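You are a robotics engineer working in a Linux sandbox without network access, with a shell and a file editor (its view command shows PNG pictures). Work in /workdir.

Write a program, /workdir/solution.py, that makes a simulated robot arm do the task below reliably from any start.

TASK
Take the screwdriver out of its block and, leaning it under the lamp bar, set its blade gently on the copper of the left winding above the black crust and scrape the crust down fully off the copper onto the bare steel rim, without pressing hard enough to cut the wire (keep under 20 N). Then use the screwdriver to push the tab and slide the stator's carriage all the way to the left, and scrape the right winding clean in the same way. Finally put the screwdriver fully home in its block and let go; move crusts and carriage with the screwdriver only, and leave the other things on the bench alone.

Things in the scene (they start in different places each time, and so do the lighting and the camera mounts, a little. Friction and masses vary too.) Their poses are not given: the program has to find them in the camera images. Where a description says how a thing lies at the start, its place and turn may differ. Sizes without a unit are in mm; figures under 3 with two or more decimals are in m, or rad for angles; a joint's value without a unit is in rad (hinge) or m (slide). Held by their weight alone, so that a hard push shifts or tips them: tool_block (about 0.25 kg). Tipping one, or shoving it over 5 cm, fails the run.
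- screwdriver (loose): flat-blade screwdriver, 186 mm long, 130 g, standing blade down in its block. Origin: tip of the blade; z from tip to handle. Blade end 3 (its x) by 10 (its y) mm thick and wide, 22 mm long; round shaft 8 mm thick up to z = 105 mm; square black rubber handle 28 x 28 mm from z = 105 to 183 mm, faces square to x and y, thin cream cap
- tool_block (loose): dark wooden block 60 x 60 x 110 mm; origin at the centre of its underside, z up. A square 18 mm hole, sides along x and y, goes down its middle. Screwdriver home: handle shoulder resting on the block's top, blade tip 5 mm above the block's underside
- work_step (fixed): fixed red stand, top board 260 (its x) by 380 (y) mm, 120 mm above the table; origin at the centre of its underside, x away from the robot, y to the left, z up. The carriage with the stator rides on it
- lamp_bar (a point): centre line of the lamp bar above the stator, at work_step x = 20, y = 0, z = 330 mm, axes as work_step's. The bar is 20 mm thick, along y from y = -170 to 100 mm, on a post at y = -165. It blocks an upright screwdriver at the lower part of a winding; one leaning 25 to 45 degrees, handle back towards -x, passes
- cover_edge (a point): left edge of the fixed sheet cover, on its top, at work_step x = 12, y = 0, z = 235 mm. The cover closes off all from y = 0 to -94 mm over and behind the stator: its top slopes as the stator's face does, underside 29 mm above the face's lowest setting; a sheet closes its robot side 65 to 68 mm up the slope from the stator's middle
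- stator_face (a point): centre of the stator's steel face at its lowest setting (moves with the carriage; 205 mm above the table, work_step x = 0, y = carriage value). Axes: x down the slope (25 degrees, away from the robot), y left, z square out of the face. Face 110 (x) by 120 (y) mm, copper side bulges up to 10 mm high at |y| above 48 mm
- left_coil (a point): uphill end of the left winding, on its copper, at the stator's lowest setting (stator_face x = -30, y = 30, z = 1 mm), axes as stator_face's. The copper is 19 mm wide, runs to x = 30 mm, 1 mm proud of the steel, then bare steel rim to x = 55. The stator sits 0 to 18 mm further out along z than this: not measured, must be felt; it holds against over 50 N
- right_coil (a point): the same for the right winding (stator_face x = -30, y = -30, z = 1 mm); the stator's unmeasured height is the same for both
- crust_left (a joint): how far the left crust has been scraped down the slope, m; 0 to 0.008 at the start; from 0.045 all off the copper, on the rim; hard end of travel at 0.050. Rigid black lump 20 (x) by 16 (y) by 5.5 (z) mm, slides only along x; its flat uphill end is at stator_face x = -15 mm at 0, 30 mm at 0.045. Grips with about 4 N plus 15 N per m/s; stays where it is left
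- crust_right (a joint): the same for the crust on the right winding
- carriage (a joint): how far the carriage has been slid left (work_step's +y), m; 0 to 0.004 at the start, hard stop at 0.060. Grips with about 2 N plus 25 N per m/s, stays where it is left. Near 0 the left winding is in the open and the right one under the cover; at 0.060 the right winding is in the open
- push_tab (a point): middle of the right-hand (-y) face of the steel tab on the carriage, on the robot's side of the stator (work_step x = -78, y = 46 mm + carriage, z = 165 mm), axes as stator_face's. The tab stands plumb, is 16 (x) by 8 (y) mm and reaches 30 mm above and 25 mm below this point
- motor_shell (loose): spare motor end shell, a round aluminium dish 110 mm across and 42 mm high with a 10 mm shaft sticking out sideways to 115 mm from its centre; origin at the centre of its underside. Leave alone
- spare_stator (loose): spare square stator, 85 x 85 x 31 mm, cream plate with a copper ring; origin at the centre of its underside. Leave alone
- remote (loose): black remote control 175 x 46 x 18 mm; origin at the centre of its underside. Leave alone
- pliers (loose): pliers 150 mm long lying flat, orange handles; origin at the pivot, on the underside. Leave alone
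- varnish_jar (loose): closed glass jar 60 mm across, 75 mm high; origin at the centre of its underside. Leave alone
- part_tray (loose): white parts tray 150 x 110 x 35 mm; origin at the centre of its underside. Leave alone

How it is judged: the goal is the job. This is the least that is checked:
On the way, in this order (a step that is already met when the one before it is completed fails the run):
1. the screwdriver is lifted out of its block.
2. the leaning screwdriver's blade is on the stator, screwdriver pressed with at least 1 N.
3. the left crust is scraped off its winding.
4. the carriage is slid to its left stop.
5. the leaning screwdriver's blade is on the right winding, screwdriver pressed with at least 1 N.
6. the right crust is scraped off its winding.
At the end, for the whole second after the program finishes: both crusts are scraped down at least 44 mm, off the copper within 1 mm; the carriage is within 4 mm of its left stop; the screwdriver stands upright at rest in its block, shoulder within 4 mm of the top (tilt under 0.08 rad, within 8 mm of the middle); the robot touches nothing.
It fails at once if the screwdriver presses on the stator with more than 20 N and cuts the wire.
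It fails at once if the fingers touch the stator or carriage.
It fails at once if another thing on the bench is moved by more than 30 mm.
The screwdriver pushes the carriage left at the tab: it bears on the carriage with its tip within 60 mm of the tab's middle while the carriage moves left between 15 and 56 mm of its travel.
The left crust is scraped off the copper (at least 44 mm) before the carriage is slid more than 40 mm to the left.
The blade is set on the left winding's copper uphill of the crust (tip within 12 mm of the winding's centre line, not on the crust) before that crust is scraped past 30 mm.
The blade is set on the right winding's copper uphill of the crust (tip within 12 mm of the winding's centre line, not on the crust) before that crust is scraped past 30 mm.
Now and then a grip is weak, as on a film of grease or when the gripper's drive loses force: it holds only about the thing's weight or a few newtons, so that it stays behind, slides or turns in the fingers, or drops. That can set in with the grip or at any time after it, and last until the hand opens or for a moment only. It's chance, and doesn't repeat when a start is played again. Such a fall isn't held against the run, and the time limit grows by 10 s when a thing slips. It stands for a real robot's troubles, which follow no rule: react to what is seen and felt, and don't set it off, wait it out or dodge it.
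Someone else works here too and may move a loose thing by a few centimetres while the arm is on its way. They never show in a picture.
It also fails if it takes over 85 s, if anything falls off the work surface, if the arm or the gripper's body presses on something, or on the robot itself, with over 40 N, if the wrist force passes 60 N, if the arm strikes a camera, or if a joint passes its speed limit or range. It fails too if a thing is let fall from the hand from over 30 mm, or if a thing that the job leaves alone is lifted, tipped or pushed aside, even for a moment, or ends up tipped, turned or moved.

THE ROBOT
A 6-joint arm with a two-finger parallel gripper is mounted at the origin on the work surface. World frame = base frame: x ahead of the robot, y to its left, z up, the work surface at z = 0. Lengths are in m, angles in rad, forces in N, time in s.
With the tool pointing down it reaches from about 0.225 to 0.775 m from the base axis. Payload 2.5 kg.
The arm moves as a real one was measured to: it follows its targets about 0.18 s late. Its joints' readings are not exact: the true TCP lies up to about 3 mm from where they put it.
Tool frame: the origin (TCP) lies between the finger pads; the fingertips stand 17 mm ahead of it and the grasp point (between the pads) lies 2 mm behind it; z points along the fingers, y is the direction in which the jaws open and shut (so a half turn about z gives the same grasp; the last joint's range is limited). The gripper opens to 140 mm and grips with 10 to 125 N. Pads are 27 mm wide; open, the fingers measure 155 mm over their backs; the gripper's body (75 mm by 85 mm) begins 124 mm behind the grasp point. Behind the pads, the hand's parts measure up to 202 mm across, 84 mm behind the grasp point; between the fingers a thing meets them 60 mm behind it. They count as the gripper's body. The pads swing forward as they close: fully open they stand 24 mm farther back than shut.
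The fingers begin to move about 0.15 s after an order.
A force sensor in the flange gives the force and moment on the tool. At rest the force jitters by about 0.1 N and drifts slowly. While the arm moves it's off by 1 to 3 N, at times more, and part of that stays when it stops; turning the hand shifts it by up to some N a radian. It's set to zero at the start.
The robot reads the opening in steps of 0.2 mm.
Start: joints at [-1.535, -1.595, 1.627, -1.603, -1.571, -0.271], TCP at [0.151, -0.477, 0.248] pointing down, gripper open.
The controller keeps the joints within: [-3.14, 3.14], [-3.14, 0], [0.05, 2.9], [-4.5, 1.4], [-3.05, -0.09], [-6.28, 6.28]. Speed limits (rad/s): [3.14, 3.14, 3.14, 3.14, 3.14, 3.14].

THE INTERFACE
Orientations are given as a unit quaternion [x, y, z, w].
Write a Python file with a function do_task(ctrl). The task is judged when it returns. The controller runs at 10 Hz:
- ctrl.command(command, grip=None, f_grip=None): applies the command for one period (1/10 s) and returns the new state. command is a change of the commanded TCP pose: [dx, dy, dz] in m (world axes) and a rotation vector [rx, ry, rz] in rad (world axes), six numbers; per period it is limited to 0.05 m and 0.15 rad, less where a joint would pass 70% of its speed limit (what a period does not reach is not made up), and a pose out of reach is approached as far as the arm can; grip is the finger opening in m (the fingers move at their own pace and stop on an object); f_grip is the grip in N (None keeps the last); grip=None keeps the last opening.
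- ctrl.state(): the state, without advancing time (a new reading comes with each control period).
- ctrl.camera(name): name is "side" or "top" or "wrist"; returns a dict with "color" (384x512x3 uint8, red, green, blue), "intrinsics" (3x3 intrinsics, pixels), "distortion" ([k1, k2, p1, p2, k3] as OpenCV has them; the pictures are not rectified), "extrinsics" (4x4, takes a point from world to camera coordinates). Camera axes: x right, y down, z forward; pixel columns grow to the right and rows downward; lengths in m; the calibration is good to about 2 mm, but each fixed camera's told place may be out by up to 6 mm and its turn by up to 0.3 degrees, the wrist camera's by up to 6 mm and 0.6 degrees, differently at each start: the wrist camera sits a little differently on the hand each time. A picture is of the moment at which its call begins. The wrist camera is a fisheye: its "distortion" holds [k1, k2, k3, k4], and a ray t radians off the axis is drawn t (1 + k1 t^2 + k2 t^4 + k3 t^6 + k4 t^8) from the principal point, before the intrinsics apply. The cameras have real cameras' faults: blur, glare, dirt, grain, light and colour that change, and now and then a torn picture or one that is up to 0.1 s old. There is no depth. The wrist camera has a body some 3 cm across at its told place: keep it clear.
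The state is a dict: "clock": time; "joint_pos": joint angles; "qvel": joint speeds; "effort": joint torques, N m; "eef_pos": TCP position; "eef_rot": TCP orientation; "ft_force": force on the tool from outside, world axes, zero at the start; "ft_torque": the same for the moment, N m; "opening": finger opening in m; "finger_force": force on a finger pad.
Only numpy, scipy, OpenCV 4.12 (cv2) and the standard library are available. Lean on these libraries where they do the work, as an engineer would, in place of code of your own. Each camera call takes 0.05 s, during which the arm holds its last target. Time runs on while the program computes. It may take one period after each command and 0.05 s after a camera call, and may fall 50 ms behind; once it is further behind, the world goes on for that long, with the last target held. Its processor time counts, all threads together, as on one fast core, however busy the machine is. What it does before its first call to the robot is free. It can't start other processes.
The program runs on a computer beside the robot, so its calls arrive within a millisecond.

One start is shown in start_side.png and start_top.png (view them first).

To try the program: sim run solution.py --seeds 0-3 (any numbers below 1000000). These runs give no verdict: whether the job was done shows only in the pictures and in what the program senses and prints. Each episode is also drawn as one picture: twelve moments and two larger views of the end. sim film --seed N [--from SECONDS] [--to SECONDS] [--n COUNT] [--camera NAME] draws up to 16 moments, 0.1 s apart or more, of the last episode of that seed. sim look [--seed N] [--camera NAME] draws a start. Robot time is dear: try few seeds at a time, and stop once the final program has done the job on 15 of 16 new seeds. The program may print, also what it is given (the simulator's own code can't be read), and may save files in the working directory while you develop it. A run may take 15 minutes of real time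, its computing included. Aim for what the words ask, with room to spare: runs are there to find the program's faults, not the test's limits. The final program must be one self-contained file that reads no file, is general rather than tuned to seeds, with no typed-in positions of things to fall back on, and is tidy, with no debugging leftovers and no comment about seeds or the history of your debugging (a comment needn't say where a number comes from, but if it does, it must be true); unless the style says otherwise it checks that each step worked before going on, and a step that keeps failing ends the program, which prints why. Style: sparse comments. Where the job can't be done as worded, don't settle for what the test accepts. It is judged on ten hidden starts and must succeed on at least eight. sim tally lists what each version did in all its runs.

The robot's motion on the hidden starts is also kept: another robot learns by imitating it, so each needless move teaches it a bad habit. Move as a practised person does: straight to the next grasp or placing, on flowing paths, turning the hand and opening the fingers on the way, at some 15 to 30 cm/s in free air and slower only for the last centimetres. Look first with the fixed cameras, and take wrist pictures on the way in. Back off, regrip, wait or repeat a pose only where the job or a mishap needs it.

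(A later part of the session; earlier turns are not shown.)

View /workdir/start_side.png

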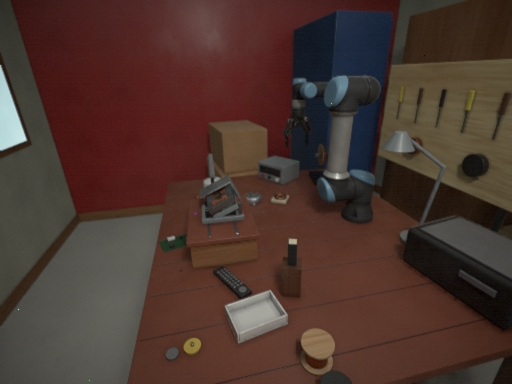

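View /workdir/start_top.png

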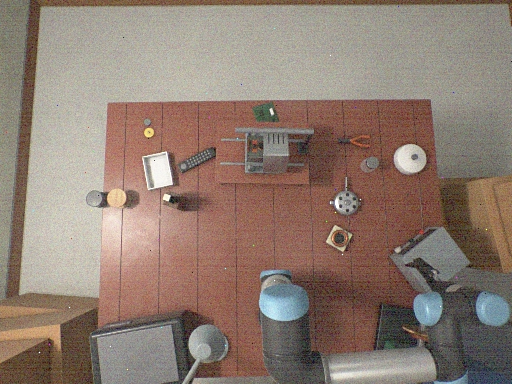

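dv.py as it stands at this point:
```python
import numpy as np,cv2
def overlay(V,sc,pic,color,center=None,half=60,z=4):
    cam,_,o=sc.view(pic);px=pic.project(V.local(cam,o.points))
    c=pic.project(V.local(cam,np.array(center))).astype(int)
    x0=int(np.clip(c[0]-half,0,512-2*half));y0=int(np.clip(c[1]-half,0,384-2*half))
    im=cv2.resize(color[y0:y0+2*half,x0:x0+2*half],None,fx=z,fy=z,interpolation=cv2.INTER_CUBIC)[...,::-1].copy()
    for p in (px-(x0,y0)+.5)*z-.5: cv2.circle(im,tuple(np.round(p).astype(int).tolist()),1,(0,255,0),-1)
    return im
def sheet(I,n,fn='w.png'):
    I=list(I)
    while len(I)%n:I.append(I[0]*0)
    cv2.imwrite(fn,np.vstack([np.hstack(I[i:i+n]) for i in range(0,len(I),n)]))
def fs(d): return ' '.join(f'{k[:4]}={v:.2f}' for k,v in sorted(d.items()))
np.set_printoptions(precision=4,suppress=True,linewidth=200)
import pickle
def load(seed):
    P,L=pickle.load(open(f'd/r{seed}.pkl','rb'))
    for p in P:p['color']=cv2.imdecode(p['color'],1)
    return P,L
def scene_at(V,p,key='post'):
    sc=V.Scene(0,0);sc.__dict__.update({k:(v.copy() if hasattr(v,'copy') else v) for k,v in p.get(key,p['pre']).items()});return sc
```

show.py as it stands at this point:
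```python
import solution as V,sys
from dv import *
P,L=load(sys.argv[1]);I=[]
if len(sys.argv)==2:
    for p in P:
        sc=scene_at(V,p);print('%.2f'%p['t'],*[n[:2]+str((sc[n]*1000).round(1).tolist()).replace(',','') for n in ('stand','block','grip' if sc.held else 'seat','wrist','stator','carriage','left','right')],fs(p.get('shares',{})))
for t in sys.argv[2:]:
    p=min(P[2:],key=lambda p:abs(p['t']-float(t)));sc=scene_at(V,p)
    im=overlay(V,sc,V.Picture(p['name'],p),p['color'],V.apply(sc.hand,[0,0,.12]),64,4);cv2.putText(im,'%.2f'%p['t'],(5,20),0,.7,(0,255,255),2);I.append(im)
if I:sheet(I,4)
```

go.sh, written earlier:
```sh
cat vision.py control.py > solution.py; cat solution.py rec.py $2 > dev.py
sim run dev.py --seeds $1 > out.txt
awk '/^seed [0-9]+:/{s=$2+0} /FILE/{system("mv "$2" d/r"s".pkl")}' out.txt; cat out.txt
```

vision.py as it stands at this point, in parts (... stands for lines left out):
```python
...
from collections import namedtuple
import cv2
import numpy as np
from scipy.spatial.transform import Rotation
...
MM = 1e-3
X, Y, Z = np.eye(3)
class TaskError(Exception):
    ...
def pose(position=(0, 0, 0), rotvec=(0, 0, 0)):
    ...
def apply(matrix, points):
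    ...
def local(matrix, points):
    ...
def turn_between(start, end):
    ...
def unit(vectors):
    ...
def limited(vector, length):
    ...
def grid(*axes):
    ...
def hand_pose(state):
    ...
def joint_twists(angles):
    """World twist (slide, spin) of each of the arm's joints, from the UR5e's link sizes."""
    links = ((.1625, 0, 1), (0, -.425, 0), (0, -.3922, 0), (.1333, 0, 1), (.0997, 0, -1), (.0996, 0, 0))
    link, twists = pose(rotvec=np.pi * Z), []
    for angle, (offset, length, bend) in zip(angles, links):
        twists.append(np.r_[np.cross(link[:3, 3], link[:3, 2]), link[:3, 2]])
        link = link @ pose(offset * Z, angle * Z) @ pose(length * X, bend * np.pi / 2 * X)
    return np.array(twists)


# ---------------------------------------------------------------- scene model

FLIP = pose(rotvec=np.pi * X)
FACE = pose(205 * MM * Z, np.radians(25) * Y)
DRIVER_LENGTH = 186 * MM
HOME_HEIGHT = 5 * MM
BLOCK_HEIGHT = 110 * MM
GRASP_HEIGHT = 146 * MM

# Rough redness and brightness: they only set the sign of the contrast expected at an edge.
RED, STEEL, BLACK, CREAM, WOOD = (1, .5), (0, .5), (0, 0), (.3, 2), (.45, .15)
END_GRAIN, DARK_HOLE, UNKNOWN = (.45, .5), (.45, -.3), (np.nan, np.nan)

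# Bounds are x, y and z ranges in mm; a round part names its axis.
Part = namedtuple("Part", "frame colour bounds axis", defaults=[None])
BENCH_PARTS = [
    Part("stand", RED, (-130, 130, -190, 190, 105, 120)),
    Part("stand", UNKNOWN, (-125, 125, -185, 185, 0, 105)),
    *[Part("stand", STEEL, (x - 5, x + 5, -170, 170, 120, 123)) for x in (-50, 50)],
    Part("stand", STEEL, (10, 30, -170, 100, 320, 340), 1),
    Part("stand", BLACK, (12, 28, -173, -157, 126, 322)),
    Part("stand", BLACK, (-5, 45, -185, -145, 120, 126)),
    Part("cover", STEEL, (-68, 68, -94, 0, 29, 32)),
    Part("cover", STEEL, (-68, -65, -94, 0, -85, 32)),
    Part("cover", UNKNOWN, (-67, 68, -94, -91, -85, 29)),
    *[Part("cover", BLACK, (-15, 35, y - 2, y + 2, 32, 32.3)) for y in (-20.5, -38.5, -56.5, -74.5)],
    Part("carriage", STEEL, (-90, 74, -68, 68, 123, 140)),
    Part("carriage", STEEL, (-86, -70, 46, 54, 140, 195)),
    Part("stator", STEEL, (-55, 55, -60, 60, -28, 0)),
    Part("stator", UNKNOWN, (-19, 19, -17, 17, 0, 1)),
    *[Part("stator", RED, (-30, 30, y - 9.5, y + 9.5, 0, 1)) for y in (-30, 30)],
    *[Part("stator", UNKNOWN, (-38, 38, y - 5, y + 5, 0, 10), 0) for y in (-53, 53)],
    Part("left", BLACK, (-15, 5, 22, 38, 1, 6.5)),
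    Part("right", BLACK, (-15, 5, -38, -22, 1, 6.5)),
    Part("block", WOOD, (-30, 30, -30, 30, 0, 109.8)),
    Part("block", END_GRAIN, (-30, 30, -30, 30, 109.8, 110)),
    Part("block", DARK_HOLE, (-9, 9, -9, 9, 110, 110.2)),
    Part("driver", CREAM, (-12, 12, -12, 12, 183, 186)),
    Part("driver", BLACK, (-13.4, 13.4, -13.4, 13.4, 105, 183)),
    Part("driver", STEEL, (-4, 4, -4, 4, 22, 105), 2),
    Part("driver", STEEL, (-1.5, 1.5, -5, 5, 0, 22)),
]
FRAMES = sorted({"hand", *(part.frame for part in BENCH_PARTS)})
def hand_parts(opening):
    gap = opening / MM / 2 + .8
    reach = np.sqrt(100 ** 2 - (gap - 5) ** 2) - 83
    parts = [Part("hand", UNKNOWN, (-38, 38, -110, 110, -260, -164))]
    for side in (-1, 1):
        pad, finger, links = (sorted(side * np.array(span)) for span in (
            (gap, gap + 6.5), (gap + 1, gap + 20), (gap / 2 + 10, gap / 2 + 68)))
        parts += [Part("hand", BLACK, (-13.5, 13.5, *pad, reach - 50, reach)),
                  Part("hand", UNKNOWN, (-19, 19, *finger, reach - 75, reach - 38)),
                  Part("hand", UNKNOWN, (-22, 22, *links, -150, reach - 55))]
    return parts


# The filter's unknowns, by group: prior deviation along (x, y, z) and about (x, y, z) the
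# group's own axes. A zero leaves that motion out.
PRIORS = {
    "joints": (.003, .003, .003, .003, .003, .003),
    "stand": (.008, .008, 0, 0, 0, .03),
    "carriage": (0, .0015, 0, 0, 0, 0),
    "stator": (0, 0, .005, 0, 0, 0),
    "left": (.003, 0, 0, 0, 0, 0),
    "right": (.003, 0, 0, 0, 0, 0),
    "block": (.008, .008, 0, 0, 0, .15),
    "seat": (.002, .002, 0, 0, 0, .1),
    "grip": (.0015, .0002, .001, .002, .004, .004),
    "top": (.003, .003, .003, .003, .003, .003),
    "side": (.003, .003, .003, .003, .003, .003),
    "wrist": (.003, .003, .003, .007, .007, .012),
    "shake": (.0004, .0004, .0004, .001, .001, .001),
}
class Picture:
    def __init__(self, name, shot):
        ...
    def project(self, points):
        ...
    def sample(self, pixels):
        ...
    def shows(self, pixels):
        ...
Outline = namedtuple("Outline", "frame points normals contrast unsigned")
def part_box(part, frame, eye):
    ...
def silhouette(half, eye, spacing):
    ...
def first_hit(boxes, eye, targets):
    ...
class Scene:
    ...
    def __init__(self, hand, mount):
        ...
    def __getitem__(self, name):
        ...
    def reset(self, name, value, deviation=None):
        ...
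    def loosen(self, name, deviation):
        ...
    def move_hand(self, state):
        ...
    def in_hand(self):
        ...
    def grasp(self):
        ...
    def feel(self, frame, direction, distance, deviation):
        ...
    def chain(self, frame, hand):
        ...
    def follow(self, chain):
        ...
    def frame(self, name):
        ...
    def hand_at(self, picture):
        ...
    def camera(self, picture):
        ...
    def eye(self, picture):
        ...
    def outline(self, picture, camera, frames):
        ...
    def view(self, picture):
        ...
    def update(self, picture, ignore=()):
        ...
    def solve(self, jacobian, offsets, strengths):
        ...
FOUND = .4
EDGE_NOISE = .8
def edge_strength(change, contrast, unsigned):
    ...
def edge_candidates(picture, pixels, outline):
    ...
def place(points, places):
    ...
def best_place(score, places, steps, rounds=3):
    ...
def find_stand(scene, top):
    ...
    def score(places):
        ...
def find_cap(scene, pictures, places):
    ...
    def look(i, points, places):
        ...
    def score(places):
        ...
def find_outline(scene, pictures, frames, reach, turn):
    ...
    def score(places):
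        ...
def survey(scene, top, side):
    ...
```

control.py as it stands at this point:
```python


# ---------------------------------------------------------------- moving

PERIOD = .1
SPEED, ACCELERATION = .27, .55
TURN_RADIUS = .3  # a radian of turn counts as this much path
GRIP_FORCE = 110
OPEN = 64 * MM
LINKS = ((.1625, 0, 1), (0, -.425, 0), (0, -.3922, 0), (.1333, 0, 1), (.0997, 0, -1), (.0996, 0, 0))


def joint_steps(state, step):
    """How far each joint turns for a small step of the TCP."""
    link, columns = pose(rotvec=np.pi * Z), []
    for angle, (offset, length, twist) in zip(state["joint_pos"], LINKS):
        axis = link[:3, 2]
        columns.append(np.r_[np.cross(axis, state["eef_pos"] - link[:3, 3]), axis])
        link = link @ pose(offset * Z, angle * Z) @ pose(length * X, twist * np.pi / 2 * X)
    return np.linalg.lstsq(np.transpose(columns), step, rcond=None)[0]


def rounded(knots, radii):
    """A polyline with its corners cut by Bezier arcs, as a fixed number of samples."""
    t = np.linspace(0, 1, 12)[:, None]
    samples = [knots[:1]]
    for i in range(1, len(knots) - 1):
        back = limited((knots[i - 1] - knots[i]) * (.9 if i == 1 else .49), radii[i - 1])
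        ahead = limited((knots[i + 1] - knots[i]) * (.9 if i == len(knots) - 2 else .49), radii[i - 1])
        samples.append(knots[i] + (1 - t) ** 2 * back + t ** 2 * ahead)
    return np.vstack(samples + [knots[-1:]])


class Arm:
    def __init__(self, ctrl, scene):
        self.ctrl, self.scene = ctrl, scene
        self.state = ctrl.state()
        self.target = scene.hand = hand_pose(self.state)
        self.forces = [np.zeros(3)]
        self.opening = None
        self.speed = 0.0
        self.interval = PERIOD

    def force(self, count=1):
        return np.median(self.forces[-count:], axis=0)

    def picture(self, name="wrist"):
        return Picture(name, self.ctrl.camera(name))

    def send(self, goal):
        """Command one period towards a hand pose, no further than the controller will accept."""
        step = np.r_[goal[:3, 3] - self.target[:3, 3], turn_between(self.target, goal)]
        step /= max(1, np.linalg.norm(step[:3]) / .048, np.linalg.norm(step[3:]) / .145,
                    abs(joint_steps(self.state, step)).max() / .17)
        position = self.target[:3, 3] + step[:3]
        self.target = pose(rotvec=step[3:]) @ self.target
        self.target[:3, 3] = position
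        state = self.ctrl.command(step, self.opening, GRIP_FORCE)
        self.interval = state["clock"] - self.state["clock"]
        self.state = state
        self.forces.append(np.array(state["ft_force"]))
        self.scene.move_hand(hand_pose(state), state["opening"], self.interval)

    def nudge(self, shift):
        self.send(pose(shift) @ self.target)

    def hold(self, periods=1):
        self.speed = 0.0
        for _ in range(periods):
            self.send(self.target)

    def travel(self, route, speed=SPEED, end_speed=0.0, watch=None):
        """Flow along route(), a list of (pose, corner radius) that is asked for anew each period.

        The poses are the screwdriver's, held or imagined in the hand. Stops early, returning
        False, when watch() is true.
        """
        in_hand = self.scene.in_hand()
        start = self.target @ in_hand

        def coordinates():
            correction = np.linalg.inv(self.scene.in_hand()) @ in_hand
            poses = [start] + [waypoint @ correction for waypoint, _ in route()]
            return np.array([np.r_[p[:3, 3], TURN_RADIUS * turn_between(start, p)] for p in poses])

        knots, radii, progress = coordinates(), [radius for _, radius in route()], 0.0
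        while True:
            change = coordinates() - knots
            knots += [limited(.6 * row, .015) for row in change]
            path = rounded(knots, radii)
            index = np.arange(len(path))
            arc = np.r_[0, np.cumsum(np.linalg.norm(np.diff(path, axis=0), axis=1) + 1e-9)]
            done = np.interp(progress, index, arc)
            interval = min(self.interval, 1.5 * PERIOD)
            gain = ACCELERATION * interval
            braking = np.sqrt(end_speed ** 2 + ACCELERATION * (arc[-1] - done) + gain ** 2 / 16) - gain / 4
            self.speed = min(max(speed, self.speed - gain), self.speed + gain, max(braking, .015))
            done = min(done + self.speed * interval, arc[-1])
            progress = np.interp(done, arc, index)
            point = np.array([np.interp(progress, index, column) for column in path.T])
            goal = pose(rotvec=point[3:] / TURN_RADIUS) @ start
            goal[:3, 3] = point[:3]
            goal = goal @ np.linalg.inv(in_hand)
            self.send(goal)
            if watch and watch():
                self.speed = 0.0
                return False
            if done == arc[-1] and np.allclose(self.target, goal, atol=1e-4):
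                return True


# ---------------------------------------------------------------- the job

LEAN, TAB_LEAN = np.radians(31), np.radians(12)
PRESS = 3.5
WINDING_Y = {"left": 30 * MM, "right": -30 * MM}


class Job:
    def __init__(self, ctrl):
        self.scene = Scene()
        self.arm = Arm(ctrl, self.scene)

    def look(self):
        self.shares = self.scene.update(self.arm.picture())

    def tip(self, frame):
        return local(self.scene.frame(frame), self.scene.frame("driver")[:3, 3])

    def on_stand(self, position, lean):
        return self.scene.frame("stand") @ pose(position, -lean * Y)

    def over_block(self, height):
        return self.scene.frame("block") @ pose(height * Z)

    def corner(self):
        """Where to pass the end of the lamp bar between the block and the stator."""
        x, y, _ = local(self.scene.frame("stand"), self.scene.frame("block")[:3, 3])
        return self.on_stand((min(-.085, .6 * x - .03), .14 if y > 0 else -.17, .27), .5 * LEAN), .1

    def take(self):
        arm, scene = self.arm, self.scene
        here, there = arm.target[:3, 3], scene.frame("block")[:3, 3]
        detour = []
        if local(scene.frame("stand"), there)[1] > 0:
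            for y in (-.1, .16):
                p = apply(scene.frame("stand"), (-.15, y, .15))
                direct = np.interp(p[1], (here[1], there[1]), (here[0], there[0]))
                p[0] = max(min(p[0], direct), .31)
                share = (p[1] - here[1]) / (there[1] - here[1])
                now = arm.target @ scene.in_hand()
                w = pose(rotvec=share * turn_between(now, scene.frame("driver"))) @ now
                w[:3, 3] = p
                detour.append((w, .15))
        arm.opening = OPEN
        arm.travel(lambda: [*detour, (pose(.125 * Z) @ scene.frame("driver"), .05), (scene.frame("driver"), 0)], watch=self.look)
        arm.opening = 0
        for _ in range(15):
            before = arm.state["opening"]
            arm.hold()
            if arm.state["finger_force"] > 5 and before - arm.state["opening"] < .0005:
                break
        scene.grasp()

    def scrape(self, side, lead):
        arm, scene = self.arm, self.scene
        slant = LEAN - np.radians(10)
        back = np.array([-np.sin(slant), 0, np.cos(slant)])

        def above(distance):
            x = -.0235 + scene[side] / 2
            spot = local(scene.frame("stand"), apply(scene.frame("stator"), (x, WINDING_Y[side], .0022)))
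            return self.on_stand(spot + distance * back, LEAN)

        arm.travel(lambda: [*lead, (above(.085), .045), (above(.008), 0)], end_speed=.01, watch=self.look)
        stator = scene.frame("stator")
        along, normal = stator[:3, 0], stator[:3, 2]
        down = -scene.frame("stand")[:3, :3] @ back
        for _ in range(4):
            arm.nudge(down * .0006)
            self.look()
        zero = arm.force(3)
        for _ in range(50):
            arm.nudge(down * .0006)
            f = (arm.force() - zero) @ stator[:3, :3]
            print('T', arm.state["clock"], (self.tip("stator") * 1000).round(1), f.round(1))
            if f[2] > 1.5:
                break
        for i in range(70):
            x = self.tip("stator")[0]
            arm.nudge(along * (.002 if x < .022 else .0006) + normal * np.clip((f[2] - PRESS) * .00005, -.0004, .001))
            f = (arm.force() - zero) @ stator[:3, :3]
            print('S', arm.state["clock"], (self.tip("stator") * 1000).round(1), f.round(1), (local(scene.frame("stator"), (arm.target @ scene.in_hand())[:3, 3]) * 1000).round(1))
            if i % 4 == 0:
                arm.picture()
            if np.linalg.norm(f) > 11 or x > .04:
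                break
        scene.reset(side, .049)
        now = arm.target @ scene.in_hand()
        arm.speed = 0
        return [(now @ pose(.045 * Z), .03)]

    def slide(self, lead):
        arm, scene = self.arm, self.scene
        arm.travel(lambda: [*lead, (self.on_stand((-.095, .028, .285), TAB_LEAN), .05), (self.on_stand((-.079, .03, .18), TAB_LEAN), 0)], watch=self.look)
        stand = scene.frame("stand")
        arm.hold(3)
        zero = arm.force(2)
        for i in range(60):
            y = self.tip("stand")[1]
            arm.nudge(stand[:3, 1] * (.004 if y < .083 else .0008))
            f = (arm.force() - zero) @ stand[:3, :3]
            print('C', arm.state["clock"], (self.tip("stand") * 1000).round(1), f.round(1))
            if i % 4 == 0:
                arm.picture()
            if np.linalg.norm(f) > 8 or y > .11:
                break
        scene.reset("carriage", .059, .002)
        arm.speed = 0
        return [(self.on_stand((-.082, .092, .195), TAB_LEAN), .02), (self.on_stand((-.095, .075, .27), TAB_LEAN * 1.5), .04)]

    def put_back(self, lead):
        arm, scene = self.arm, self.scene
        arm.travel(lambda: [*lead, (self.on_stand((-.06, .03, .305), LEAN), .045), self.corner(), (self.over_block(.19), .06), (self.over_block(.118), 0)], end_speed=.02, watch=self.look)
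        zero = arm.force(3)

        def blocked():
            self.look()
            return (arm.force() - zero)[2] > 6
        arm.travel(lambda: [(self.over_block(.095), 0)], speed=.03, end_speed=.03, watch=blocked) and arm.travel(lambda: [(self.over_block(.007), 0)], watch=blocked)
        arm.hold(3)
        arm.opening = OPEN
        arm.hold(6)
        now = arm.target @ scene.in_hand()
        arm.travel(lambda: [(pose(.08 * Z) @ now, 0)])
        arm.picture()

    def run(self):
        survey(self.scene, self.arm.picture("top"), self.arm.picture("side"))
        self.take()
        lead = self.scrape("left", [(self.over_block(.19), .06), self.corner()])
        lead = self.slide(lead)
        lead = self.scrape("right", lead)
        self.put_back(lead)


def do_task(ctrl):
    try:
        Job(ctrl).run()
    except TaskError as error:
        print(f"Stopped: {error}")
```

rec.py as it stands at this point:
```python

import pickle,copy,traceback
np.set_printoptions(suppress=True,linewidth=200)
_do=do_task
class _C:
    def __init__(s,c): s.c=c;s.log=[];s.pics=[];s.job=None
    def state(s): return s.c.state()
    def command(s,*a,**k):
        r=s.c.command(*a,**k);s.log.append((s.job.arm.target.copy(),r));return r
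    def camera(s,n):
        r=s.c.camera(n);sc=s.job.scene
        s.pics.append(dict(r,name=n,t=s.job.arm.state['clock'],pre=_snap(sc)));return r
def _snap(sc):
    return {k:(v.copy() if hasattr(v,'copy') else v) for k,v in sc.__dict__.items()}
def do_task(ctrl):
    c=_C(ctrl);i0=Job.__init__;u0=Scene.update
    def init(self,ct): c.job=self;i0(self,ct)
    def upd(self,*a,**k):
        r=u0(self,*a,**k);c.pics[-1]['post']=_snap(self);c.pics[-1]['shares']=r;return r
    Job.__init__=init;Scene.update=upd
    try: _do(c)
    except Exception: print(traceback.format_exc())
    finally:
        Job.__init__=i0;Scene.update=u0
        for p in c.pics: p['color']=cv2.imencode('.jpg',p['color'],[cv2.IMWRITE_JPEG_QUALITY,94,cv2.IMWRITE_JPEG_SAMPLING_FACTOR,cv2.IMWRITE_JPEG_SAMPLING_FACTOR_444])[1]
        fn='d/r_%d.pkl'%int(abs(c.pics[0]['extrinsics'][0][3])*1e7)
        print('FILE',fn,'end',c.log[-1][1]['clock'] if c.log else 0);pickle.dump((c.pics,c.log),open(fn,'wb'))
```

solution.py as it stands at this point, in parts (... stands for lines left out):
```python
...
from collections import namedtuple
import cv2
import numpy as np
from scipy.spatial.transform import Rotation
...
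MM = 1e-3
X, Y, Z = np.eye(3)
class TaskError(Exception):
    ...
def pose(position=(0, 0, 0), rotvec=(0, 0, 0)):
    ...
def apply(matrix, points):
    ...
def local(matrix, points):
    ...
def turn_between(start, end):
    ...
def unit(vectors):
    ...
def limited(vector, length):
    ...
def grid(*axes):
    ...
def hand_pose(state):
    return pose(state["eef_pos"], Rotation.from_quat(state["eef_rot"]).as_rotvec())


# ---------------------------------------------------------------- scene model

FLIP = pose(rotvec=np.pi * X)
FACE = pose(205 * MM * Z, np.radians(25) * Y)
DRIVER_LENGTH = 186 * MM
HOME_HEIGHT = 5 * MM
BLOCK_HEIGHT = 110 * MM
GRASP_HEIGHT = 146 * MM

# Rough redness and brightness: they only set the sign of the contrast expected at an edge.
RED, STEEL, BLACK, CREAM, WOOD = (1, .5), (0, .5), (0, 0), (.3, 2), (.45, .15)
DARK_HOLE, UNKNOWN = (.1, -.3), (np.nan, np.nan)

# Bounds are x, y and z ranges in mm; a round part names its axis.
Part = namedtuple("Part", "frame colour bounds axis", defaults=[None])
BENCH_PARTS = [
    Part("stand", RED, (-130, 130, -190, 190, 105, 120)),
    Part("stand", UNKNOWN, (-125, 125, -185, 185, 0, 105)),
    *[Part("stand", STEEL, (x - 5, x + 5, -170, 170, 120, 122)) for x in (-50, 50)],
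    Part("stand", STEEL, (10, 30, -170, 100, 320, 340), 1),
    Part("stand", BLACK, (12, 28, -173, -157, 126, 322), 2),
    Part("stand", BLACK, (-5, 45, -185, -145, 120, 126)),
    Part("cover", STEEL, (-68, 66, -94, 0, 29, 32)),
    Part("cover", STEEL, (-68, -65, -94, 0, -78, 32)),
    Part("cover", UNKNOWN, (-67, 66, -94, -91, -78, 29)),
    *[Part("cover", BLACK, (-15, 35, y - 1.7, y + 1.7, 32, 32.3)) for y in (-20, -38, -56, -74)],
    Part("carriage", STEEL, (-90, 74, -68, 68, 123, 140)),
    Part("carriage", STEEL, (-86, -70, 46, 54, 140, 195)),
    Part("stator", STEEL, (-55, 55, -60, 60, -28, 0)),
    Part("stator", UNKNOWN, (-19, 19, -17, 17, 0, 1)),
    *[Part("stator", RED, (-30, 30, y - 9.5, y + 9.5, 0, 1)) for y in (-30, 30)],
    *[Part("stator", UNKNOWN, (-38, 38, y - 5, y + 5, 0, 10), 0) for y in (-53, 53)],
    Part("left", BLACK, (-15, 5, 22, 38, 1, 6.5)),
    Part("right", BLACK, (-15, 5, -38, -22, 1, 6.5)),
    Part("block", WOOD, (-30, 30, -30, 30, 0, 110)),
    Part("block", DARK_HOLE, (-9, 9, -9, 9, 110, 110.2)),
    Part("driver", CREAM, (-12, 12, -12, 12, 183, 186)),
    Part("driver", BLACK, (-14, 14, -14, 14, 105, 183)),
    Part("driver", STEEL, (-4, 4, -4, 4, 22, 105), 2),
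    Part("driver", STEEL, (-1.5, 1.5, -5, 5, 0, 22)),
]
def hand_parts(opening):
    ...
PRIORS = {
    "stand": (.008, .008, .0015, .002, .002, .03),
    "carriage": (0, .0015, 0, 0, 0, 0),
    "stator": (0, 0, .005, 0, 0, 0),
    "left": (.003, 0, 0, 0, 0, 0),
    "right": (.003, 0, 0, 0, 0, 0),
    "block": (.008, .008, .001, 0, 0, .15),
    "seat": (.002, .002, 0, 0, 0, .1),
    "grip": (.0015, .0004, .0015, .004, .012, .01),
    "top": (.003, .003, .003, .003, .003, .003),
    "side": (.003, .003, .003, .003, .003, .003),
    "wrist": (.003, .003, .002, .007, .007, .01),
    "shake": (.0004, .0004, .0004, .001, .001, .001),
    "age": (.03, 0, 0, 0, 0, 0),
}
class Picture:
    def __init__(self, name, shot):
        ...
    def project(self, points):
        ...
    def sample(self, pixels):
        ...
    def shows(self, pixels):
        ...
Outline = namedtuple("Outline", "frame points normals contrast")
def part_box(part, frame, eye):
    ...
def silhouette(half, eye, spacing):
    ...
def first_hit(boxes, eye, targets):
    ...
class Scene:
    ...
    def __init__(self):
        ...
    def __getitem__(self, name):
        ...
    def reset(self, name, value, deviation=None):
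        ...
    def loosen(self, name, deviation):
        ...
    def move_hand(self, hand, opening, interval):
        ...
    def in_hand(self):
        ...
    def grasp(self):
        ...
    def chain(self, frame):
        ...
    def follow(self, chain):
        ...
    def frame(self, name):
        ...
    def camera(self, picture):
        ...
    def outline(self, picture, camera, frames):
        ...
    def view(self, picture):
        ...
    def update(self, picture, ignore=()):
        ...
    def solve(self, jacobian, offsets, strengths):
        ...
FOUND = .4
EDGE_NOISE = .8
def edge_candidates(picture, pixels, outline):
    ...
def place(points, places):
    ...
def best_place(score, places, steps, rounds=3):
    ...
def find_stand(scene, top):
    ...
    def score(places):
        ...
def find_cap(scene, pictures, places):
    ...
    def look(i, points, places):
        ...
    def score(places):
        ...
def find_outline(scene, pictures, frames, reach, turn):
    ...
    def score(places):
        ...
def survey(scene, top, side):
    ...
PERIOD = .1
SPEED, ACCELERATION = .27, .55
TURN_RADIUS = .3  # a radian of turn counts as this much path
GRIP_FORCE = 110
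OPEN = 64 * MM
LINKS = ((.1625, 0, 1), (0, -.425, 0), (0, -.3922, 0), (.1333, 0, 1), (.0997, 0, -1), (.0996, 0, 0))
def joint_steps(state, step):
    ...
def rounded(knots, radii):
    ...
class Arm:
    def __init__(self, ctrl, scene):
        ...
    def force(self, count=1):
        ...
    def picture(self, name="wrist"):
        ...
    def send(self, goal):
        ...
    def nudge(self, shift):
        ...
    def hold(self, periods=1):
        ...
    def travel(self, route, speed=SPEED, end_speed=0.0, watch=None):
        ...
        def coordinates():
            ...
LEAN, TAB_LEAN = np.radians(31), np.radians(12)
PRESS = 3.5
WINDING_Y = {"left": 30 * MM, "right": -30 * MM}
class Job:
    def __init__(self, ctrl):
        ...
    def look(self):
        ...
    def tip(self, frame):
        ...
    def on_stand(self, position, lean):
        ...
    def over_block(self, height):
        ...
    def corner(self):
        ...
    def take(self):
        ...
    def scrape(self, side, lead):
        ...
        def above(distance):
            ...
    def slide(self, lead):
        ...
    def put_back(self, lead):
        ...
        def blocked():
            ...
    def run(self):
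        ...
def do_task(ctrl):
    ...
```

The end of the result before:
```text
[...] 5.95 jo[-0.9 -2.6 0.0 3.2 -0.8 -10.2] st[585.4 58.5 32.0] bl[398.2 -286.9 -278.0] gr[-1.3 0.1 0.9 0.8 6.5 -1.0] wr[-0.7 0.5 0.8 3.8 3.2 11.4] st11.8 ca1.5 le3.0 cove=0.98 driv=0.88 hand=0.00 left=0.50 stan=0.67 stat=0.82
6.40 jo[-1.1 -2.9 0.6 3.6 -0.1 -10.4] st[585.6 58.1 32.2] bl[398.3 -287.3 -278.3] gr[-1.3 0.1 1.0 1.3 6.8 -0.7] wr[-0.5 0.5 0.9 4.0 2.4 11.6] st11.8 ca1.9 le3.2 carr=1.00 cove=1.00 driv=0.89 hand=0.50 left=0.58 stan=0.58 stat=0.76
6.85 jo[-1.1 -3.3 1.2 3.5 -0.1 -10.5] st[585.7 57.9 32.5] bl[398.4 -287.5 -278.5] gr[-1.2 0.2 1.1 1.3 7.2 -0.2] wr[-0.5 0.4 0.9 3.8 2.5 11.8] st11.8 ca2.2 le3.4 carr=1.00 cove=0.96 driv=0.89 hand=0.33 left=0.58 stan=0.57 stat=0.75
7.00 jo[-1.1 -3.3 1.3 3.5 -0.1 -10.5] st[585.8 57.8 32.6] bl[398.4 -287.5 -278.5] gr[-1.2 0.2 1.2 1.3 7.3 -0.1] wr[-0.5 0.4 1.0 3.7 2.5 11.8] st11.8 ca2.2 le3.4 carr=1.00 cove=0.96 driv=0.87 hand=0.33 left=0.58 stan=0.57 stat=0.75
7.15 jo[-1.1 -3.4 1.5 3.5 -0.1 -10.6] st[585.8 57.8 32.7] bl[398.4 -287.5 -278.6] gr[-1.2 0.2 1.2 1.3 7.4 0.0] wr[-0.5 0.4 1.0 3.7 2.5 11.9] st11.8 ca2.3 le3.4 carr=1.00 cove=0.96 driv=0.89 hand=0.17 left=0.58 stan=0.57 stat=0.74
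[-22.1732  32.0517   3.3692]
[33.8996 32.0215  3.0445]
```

```bash
cd /workdir; python3 - <<'E'
s=open('vision.py').read()
s=s.replace('"joints": (.003, .003, .003, .003, .003, .003)','"joints": (.003, .003, .003, .003, .003, .006)').replace("(12, 28, -173, -157, 126, 322))","(12, 28, -173, -157, 126, 322), 2)")
open('vision.py','w').write(s)
s=open('control.py').read()
a=s.index("LINKS =");b=s.index("def rounded")
s=s[:a]+'''

def joint_steps(state, step):
    """How far each joint turns for a small step of the TCP."""
    twist = np.r_[step[:3] + np.cross(state["eef_pos"], step[3:]), step[3:]]
    return np.linalg.lstsq(joint_twists(state["joint_pos"]).T, twist, rcond=None)[0]


'''+s[b:]
s=s.replace("self.target = scene.hand = hand_pose(self.state)","self.target = hand_pose(self.state)\n        scene.move_hand(self.state)").replace('move_hand(hand_pose(state), state["opening"], self.interval)','move_hand(state)')
s=s.replace("        self.scene = Scene()\n",'''        hand = hand_pose(ctrl.state())
        self.scene = Scene(hand, np.linalg.inv(ctrl.camera("wrist")["extrinsics"] @ hand))
''')
a=s.index("        for _ in range(4):\n            arm.nudge(down");b=s.index("        scene.reset(side, .049)")
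s=s[:a]+'''        for _ in range(3):
            arm.nudge(down * .001)
            self.look()
        zero = arm.force(3)
        for _ in range(30):
            arm.nudge(down * .001)
            f = (arm.force() - zero) @ stator[:3, :3]
            if f[2] > 1.5:
                break
        print('touch', arm.state["clock"], (self.tip("stator") * 1000).round(1), f.round(1), scene[side].round(4), scene["stator"].round(4))
        scene.feel("stator", Z, .0017, .0003)
        print('   ->', (self.tip("stator") * 1000).round(1))
        drag = []
        for i in range(90):
            x = self.tip("stator")[0]
            arm.nudge(along * np.clip((.028 - x) * .3, .0004, .003) + normal * np.clip((f[2] - PRESS) * .00007, -.0004, .001))
            f = (arm.force() - zero) @ stator[:3, :3]
            drag.append(-f[0])
            if i % 3 == 0 and x < .026:
                scene.update(arm.picture(), ignore=[side])
            if np.linalg.norm(f) > 11 or x > .04 or (x > .02 and drag[-1] > np.median(drag[-12:]) + 2):
                break
        print('stop', arm.state["clock"], (self.tip("stator") * 1000).round(1), f.round(1), np.median(drag[-12:]).round(1))
        arm.nudge(-along * .002 + normal * .001)
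'''+s[b:]
s=s.replace("above(.008), 0)","above(.01), 0)")
s=s.replace('''            print('C', arm.state["clock"], (self.tip("stand") * 1000).round(1), f.round(1))\n''','').replace('''        scene.reset("carriage", .059''','''        print('tab', arm.state["clock"], (self.tip("stand") * 1000).round(1), f.round(1))\n        scene.reset("carriage", .059''').replace("(.004 if y < .083 else .0008)","np.clip((.098 - y) * .25, .0008, .006)")
open('control.py','w').write(s)
s=open('rec.py').read()
s=s.replace("r=s.c.camera(n);sc=s.job.scene","r=s.c.camera(n)\n        if not hasattr(s.job,'arm'): return r\n        sc=s.job.scene")
s=s.replace("        fn='d/r_","""        ev=[];last=None
        for _,q in c.log:
            k=(q['opening']*1000,q['finger_force'])
            if last is None or abs(k[0]-last[0])>.5 or abs(k[1]-last[1])>5: ev.append('%.1f:%.1f/%.0f'%(q['clock'],*k));last=k
        print('grip',*ev[3:])
        fn='d/r_""")
open('rec.py','w').write(s)
E
sed -i "s/('stand',/('joints','stand',/" show.py; sh go.sh 9-14
```

```text
seed 9: ran (32.0 s, 0.15 s of it while the program computed)
  peaks (forces smoothed over 0.04 s; joint_speed as a share of its limit): {'wrist_N': 10.47, 'joint_speed': 0.36}
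  printed:
    touch 10.1083 [-21.1  30.    1.7] [-0.6 -0.2  2.8] 0.0024 0.0018
       -> [-21.1  30.    1.7]
    stop 13.4083 [33.6 30.3  1.3] [-9.4 -0.4  4.5] 4.5
    tab 17.8583 [-80.3 102.3 179.4] [-1.1 -9.3  1.5]
    touch 20.8583 [-21.4 -30.    2.1] [-0.4  0.4  1.9] 0.0041 0.002
       -> [-21.3 -30.    1.8]
    stop 24.1583 [ 33.5 -29.7   1.2] [-9.5 -0.1  4.7] 4.4
    grip 0.8:63.9/0 5.4:54.0/0 5.5:29.2/2 5.6:25.8/107 29.3:35.7/0 29.4:60.7/0 29.5:63.9/0
    FILE d/r_743720.pkl end 30.5583
seed 10: ran (30.95 s, 0.15 s of it while the program computed)
  peaks (forces smoothed over 0.04 s; joint_speed as a share of its limit): {'wrist_N': 32.03, 'joint_speed': 0.37}
  printed:
    touch 9.1083 [-22.7  29.9   2.4] [ 0.  -0.1  2.5] 0.0017 0.0111
       -> [-22.6  29.9   1.8]
    stop 12.8083 [34.9 30.4  1.7] [-8.1  0.2  4.8] 4.1
    tab 17.2583 [-80.8 102.2 179.3] [ 0.3 -8.9  0.9]
    touch 20.2583 [-22.  -30.2   2.4] [-0.4  0.4  2.2] 0.0026 0.0115
       -> [-21.9 -30.2   1.8]
    stop 23.8583 [ 34.6 -29.5   1.9] [-9.6  0.2  4.8] 4.5
    grip 0.8:63.9/0 4.0:54.0/0 4.1:29.4/17 4.2:26.4/105 28.2:36.1/0 28.3:61.1/0 28.4:63.9/0
    FILE d/r_367378.pkl end 29.5083
seed 11: ran (31.34 s, 0.14 s of it while the program computed)
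  peaks (forces smoothed over 0.04 s; joint_speed as a share of its limit): {'wrist_N': 9.13, 'joint_speed': 0.37}
  printed:
    touch 9.35 [-20.6  29.7   1.8] [-0.3  0.1  2. ] 0.0035 0.0022
       -> [-20.6  29.7   1.7]
    stop 12.65 [33.7 30.   1.1] [-7.  -0.2  3.7] 4.4
    tab 17.0 [-80.4 101.7 178.9] [-0.6 -8.4  0.9]
    touch 20.1 [-21.4 -30.2   1.6] [-0.1 -0.4  2. ] 0.0021 0.0024
       -> [-21.4 -30.2   1.7]
    stop 23.5 [ 33.9 -29.8   1. ] [-7.7 -0.5  4. ] 4.2
    grip 0.8:63.9/0 4.8:54.0/0 4.8:29.2/0 5.0:26.0/107 28.6:35.9/0 28.7:60.9/0 28.8:63.9/0
    FILE d/r_807770.pkl end 29.9
seed 12: ran (31.68 s, 0.13 s of it while the program computed)
  peaks (forces smoothed over 0.04 s; joint_speed as a share of its limit): {'wrist_N': 10.39, 'joint_speed': 0.44}
  printed:
    touch 8.3583 [-22.9  29.6   4.4] [-0.6  0.1  2.3] 0.0055 0.0044
       -> [-22.4  29.6   2.1]
    stop 12.1583 [35.3 29.6  2.3] [-8.6 -0.2  4.8] 4.6
    tab 16.6083 [-80.2 102.3 179.5] [-0.5 -8.7  1.6]
    touch 19.6083 [-21.3 -30.1   2.7] [-0.6  0.1  2. ] 0.0043 0.0047
       -> [-21.2 -30.1   1.9]
    stop 23.1083 [ 34.3 -29.8   1.8] [-8.5 -0.4  4.4] 4.5
    grip 0.8:63.9/0 3.3:54.0/0 3.4:29.2/2 3.5:26.0/107 3.7:27.6/18 5.6:25.8/107 29.0:35.7/0 29.1:60.7/0 29.2:63.9/0
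    FILE d/r_522994.pkl end 30.2583
seed 13: ran (30.88 s, 0.08 s of it while the program computed)
  peaks (forces smoothed over 0.04 s; joint_speed as a share of its limit): {'wrist_N': 9.94, 'joint_speed': 0.38}
  printed:
    touch 8.6 [-22.2  29.7   1.6] [-0.2  0.2  2.4] 0.0008 0.0028
       -> [-22.2  29.7   1.7]
    stop 12.0 [33.8 29.8  1.8] [-8.3 -0.4  4.8] 4.2
    tab 16.45 [-80.2 102.  179.4] [ 0.9 -9.   0.7]
    touch 19.35 [-22.2 -30.1   3. ] [-0.3  0.4  2. ] 0.0036 0.0029
       -> [-22.  -30.1   1.9]
    stop 22.75 [ 33.8 -29.7   2.3] [-8.5 -0.2  4.8] 4.3
    grip 0.7:63.9/0 3.8:54.0/0 3.9:33.9/107 28.1:43.4/0 28.2:63.5/0
    FILE d/r_723586.pkl end 29.45
seed 14: ran (33.43 s, 0.13 s of it while the program computed)
  peaks (forces smoothed over 0.04 s; joint_speed as a share of its limit): {'wrist_N': 9.44, 'joint_speed': 0.41}
  printed:
    touch 10.65 [-19.1  30.    1.5] [-0.1 -0.2  2.2] 0.0066 0.0008
       -> [-19.2  30.    1.7]
    stop 13.95 [33.8 30.   0.9] [-7.5 -0.   4.4] 4.2
    tab 18.4 [-80.1 102.4 179.8] [-0.6 -8.9 -1.7]
    touch 21.5 [-20.  -29.8   1.5] [-0.5 -0.4  2.6] 0.0052 0.0009
       -> [-20.  -29.8   1.7]
    stop 24.8 [ 33.7 -29.6   1. ] [-8.   0.2  4.7] 4.6
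    grip 0.7:63.9/0 5.3:54.0/0 5.4:29.4/15 5.5:26.4/105 30.6:36.1/0 30.8:61.1/0 30.9:63.9/0
    FILE d/r_449815.pkl end 31.95
seed 9 drawn, picture: /workdir/pics/film_29_9.png
seed 10 drawn, picture: /workdir/pics/film_29_10.png
seed 11 drawn, picture: /workdir/pics/film_29_11.png
seed 12 drawn, picture: /workdir/pics/film_29_12.png
seed 13 drawn, picture: /workdir/pics/film_29_13.png
seed 14 drawn, picture: /workdir/pics/film_29_14.png
6 run
```

```bash
cd /workdir; cat > fl.py <<'E'
from dv import *
import sys
P,L=load(sys.argv[1])
for T,s in L:
    if (len(sys.argv)>2 and float(sys.argv[2])<=s['clock']<=float(sys.argv[3])) or (len(sys.argv)==2 and np.linalg.norm(s['ft_force'])>10.5):print('%.2f'%s['clock'],T[:3,3],s['eef_pos'],s['ft_force'].round(1),round(s['opening']*1000,1),round(s['finger_force']))
E
python3 fl.py 10; python3 show.py 13 | head -26 | cut -d' ' -f1,8-16,27-; python3 show.py 13 1.2 2.2 2.8 3.3 4.2 6 8 26.5; cp w.png w1.png; python3 show.py 10 2.2 3 3.5 4.4; cp w.png w2.png; python3 show.py 12 3.7 4.5 5.6 7.5;  python3 -c "
import cv2,numpy as np
cv2.imwrite('w.png',cv2.resize(np.vstack([cv2.imread(f) for f in ('w1.png','w2.png','w.png')]),None,fx=.85,fy=.85,interpolation=cv2.INTER_AREA))"
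```

View /workdir/w.png

```text
17.36 [0.4963 0.1384 0.3289] [0.4969 0.1395 0.3247] [ -0.3 -10.5  -2.9] 26.4 105
27.66 [ 0.5327 -0.2709  0.2488] [ 0.533  -0.2713  0.2566] [-3.5  0.9 29.4] 26.4 109
0.05 st[0.0 0.0 0.0] bl[0.0 0.0 0.0] se[0.0 0.0 0.0] 
0.05 st[652.8 21.6 -104.0] bl[585.2 -290.1 109.2] se[0.1 0.2 -6.9] carr=0.96 cove=0.47 driv=1.00 hand=0.36 stan=0.88 stat=0.86
0.25 st[651.9 22.4 -104.4] bl[583.7 -290.9 99.2] se[0.7 1.9 50.1] bloc=0.63 driv=0.91 hand=0.50 stan=0.80
0.40 st[652.0 22.5 -104.5] bl[583.4 -291.4 88.0] se[1.4 2.3 57.2] bloc=0.70 driv=1.00 hand=0.00 stan=1.00
0.55 st[652.2 22.4 -104.8] bl[583.8 -292.3 82.1] se[1.8 2.6 57.3] bloc=0.73 driv=1.00 hand=0.00 stan=1.00
0.70 st[652.2 23.1 -105.2] bl[584.3 -292.6 80.6] se[2.1 2.8 61.0] bloc=0.62 driv=1.00 hand=1.00 stan=1.00
0.85 st[652.4 23.2 -105.1] bl[584.4 -292.7 81.2] se[2.4 3.1 66.9] bloc=0.56 driv=1.00 hand=1.00 stan=1.00
1.00 st[652.4 23.2 -105.1] bl[584.4 -292.8 83.5] se[2.5 3.1 71.6] bloc=0.61 carr=0.75 driv=1.00 hand=1.00 stan=1.00
1.15 st[652.3 23.1 -105.6] bl[584.6 -293.0 85.4] se[2.5 3.2 76.6] bloc=0.53 carr=0.50 driv=1.00 hand=1.00 stan=1.00
1.30 st[652.2 22.8 -105.8] bl[584.7 -293.4 86.6] se[2.5 3.3 81.6] bloc=0.46 carr=0.22 cove=0.09 driv=1.00 hand=1.00 stan=1.00
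1.45 st[652.8 23.4 -107.8] bl[585.2 -293.1 86.9] se[2.6 3.3 86.3] bloc=0.46 carr=0.65 cove=0.31 driv=0.94 hand=1.00 stan=1.00
1.60 st[653.3 23.7 -109.1] bl[585.7 -293.0 84.0] se[2.6 3.4 90.6] bloc=0.46 carr=0.70 cove=0.38 driv=0.75 hand=1.00 stan=0.94 stat=0.67
1.75 st[653.3 23.3 -109.3] bl[585.7 -293.5 80.9] se[2.6 3.4 91.6] bloc=0.42 carr=0.81 cove=0.34 driv=0.63 hand=1.00 stan=0.98 stat=0.67
1.90 st[653.0 23.1 -111.2] bl[585.4 -293.3 84.5] se[2.5 3.2 90.0] bloc=0.36 carr=0.55 cove=0.43 driv=0.58 hand=1.00 stan=0.98 stat=0.67
2.05 st[652.4 22.8 -111.8] bl[585.0 -293.2 86.8] se[2.5 3.1 90.5] bloc=0.38 carr=1.00 cove=0.43 driv=0.34 hand=1.00 stan=0.91 stat=0.50
2.20 st[652.2 22.3 -111.5] bl[584.8 -293.5 88.5] se[2.5 3.1 90.2] bloc=0.27 carr=0.58 cove=0.57 driv=0.33 hand=1.00 stan=0.93 stat=0.86
2.35 st[652.2 21.9 -111.0] bl[584.8 -293.7 89.4] se[2.5 3.0 89.9] bloc=0.27 carr=0.75 cove=0.70 driv=0.35 hand=1.00 stan=0.88 stat=1.00
2.50 st[652.3 21.5 -110.9] bl[584.9 -294.0 89.8] se[2.5 3.0 89.2] bloc=0.28 carr=0.67 cove=0.69 driv=0.32 hand=0.93 stan=0.92 stat=1.00
2.65 st[652.5 21.2 -110.7] bl[585.0 -294.2 90.2] se[2.5 3.0 88.7] bloc=0.25 carr=0.70 cove=0.67 driv=0.26 hand=1.00 stan=0.91 stat=0.29
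2.80 st[652.6 20.7 -110.5] bl[585.1 -294.6 90.3] se[2.5 3.0 88.0] bloc=0.26 carr=0.67 cove=0.69 driv=0.28 hand=0.96 stan=0.88 stat=0.50
2.95 st[652.8 20.4 -110.5] bl[585.2 -294.8 90.5] se[2.5 3.0 87.5] bloc=0.24 carr=0.57 cove=0.66 driv=0.30 hand=0.93 stan=0.92 stat=0.50
3.10 st[652.9 20.4 -110.6] bl[585.3 -294.9 90.7] se[2.5 2.9 87.2] bloc=0.25 carr=0.00 cove=0.20 driv=0.29 hand=0.85 stan=0.92 stat=0.17
3.25 st[653.1 20.3 -110.7] bl[585.4 -294.9 91.5] se[2.5 2.9 87.1] bloc=0.27 carr=0.00 cove=0.42 driv=0.33 hand=0.85 stan=0.96 stat=1.00
3.40 st[653.3 20.3 -110.7] bl[585.6 -294.9 92.1] se[2.5 2.9 87.0] bloc=0.28 carr=0.00 cove=0.83 driv=0.29 hand=0.85 stan=0.97
3.55 st[653.3 20.3 -110.7] bl[585.6 -295.0 92.3] se[2.5 2.9 87.0] bloc=0.30 carr=0.00 cove=0.75 driv=0.34 hand=0.85 stan=0.95
4.10 st[653.3 20.2 -110.6] bl[585.7 -295.0 92.2] gr[-0.1 0.0 -0.5 ca2.8 le2.1 ri4.0 bloc=0.31 carr=0.20 cove=0.78 driv=0.38 hand=0.60 stan=0.97
Traceback (most recent call last):
  File "/workdir/show.py", line 6, in <module>
    sc=scene_at(V,p);print('%.2f'%p['t'],*[n[:2]+str((sc[n]*1000).round(1).tolist()).replace(',','') for n in ('joints','stand','block','grip' if sc.held else 'seat','wrist','stator','carriage','left','right')],fs(p.get('shares',{})))
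                     ~~~~~^^^^^^^^^^^^^^^^^^^^^^^^^^^^^^^^^^^^^^^^^^^^^^^^^^^^^^^^^^^^^^^^^^^^^^^^^^^^^^^^^^^^^^^^^^^^^^^^^^^^^^^^^^^^^^^^^^^^^^^^^^^^^^^^^^^^^^^^^^^^^^^^^^^^^^^^^^^^^^^^^^^^^^^^^^^^^^^^^^^^^^^^^^^^^^^^^^^^^^^^^^^^^^^^
BrokenPipeError: [Errno 32] Broken pipe
```

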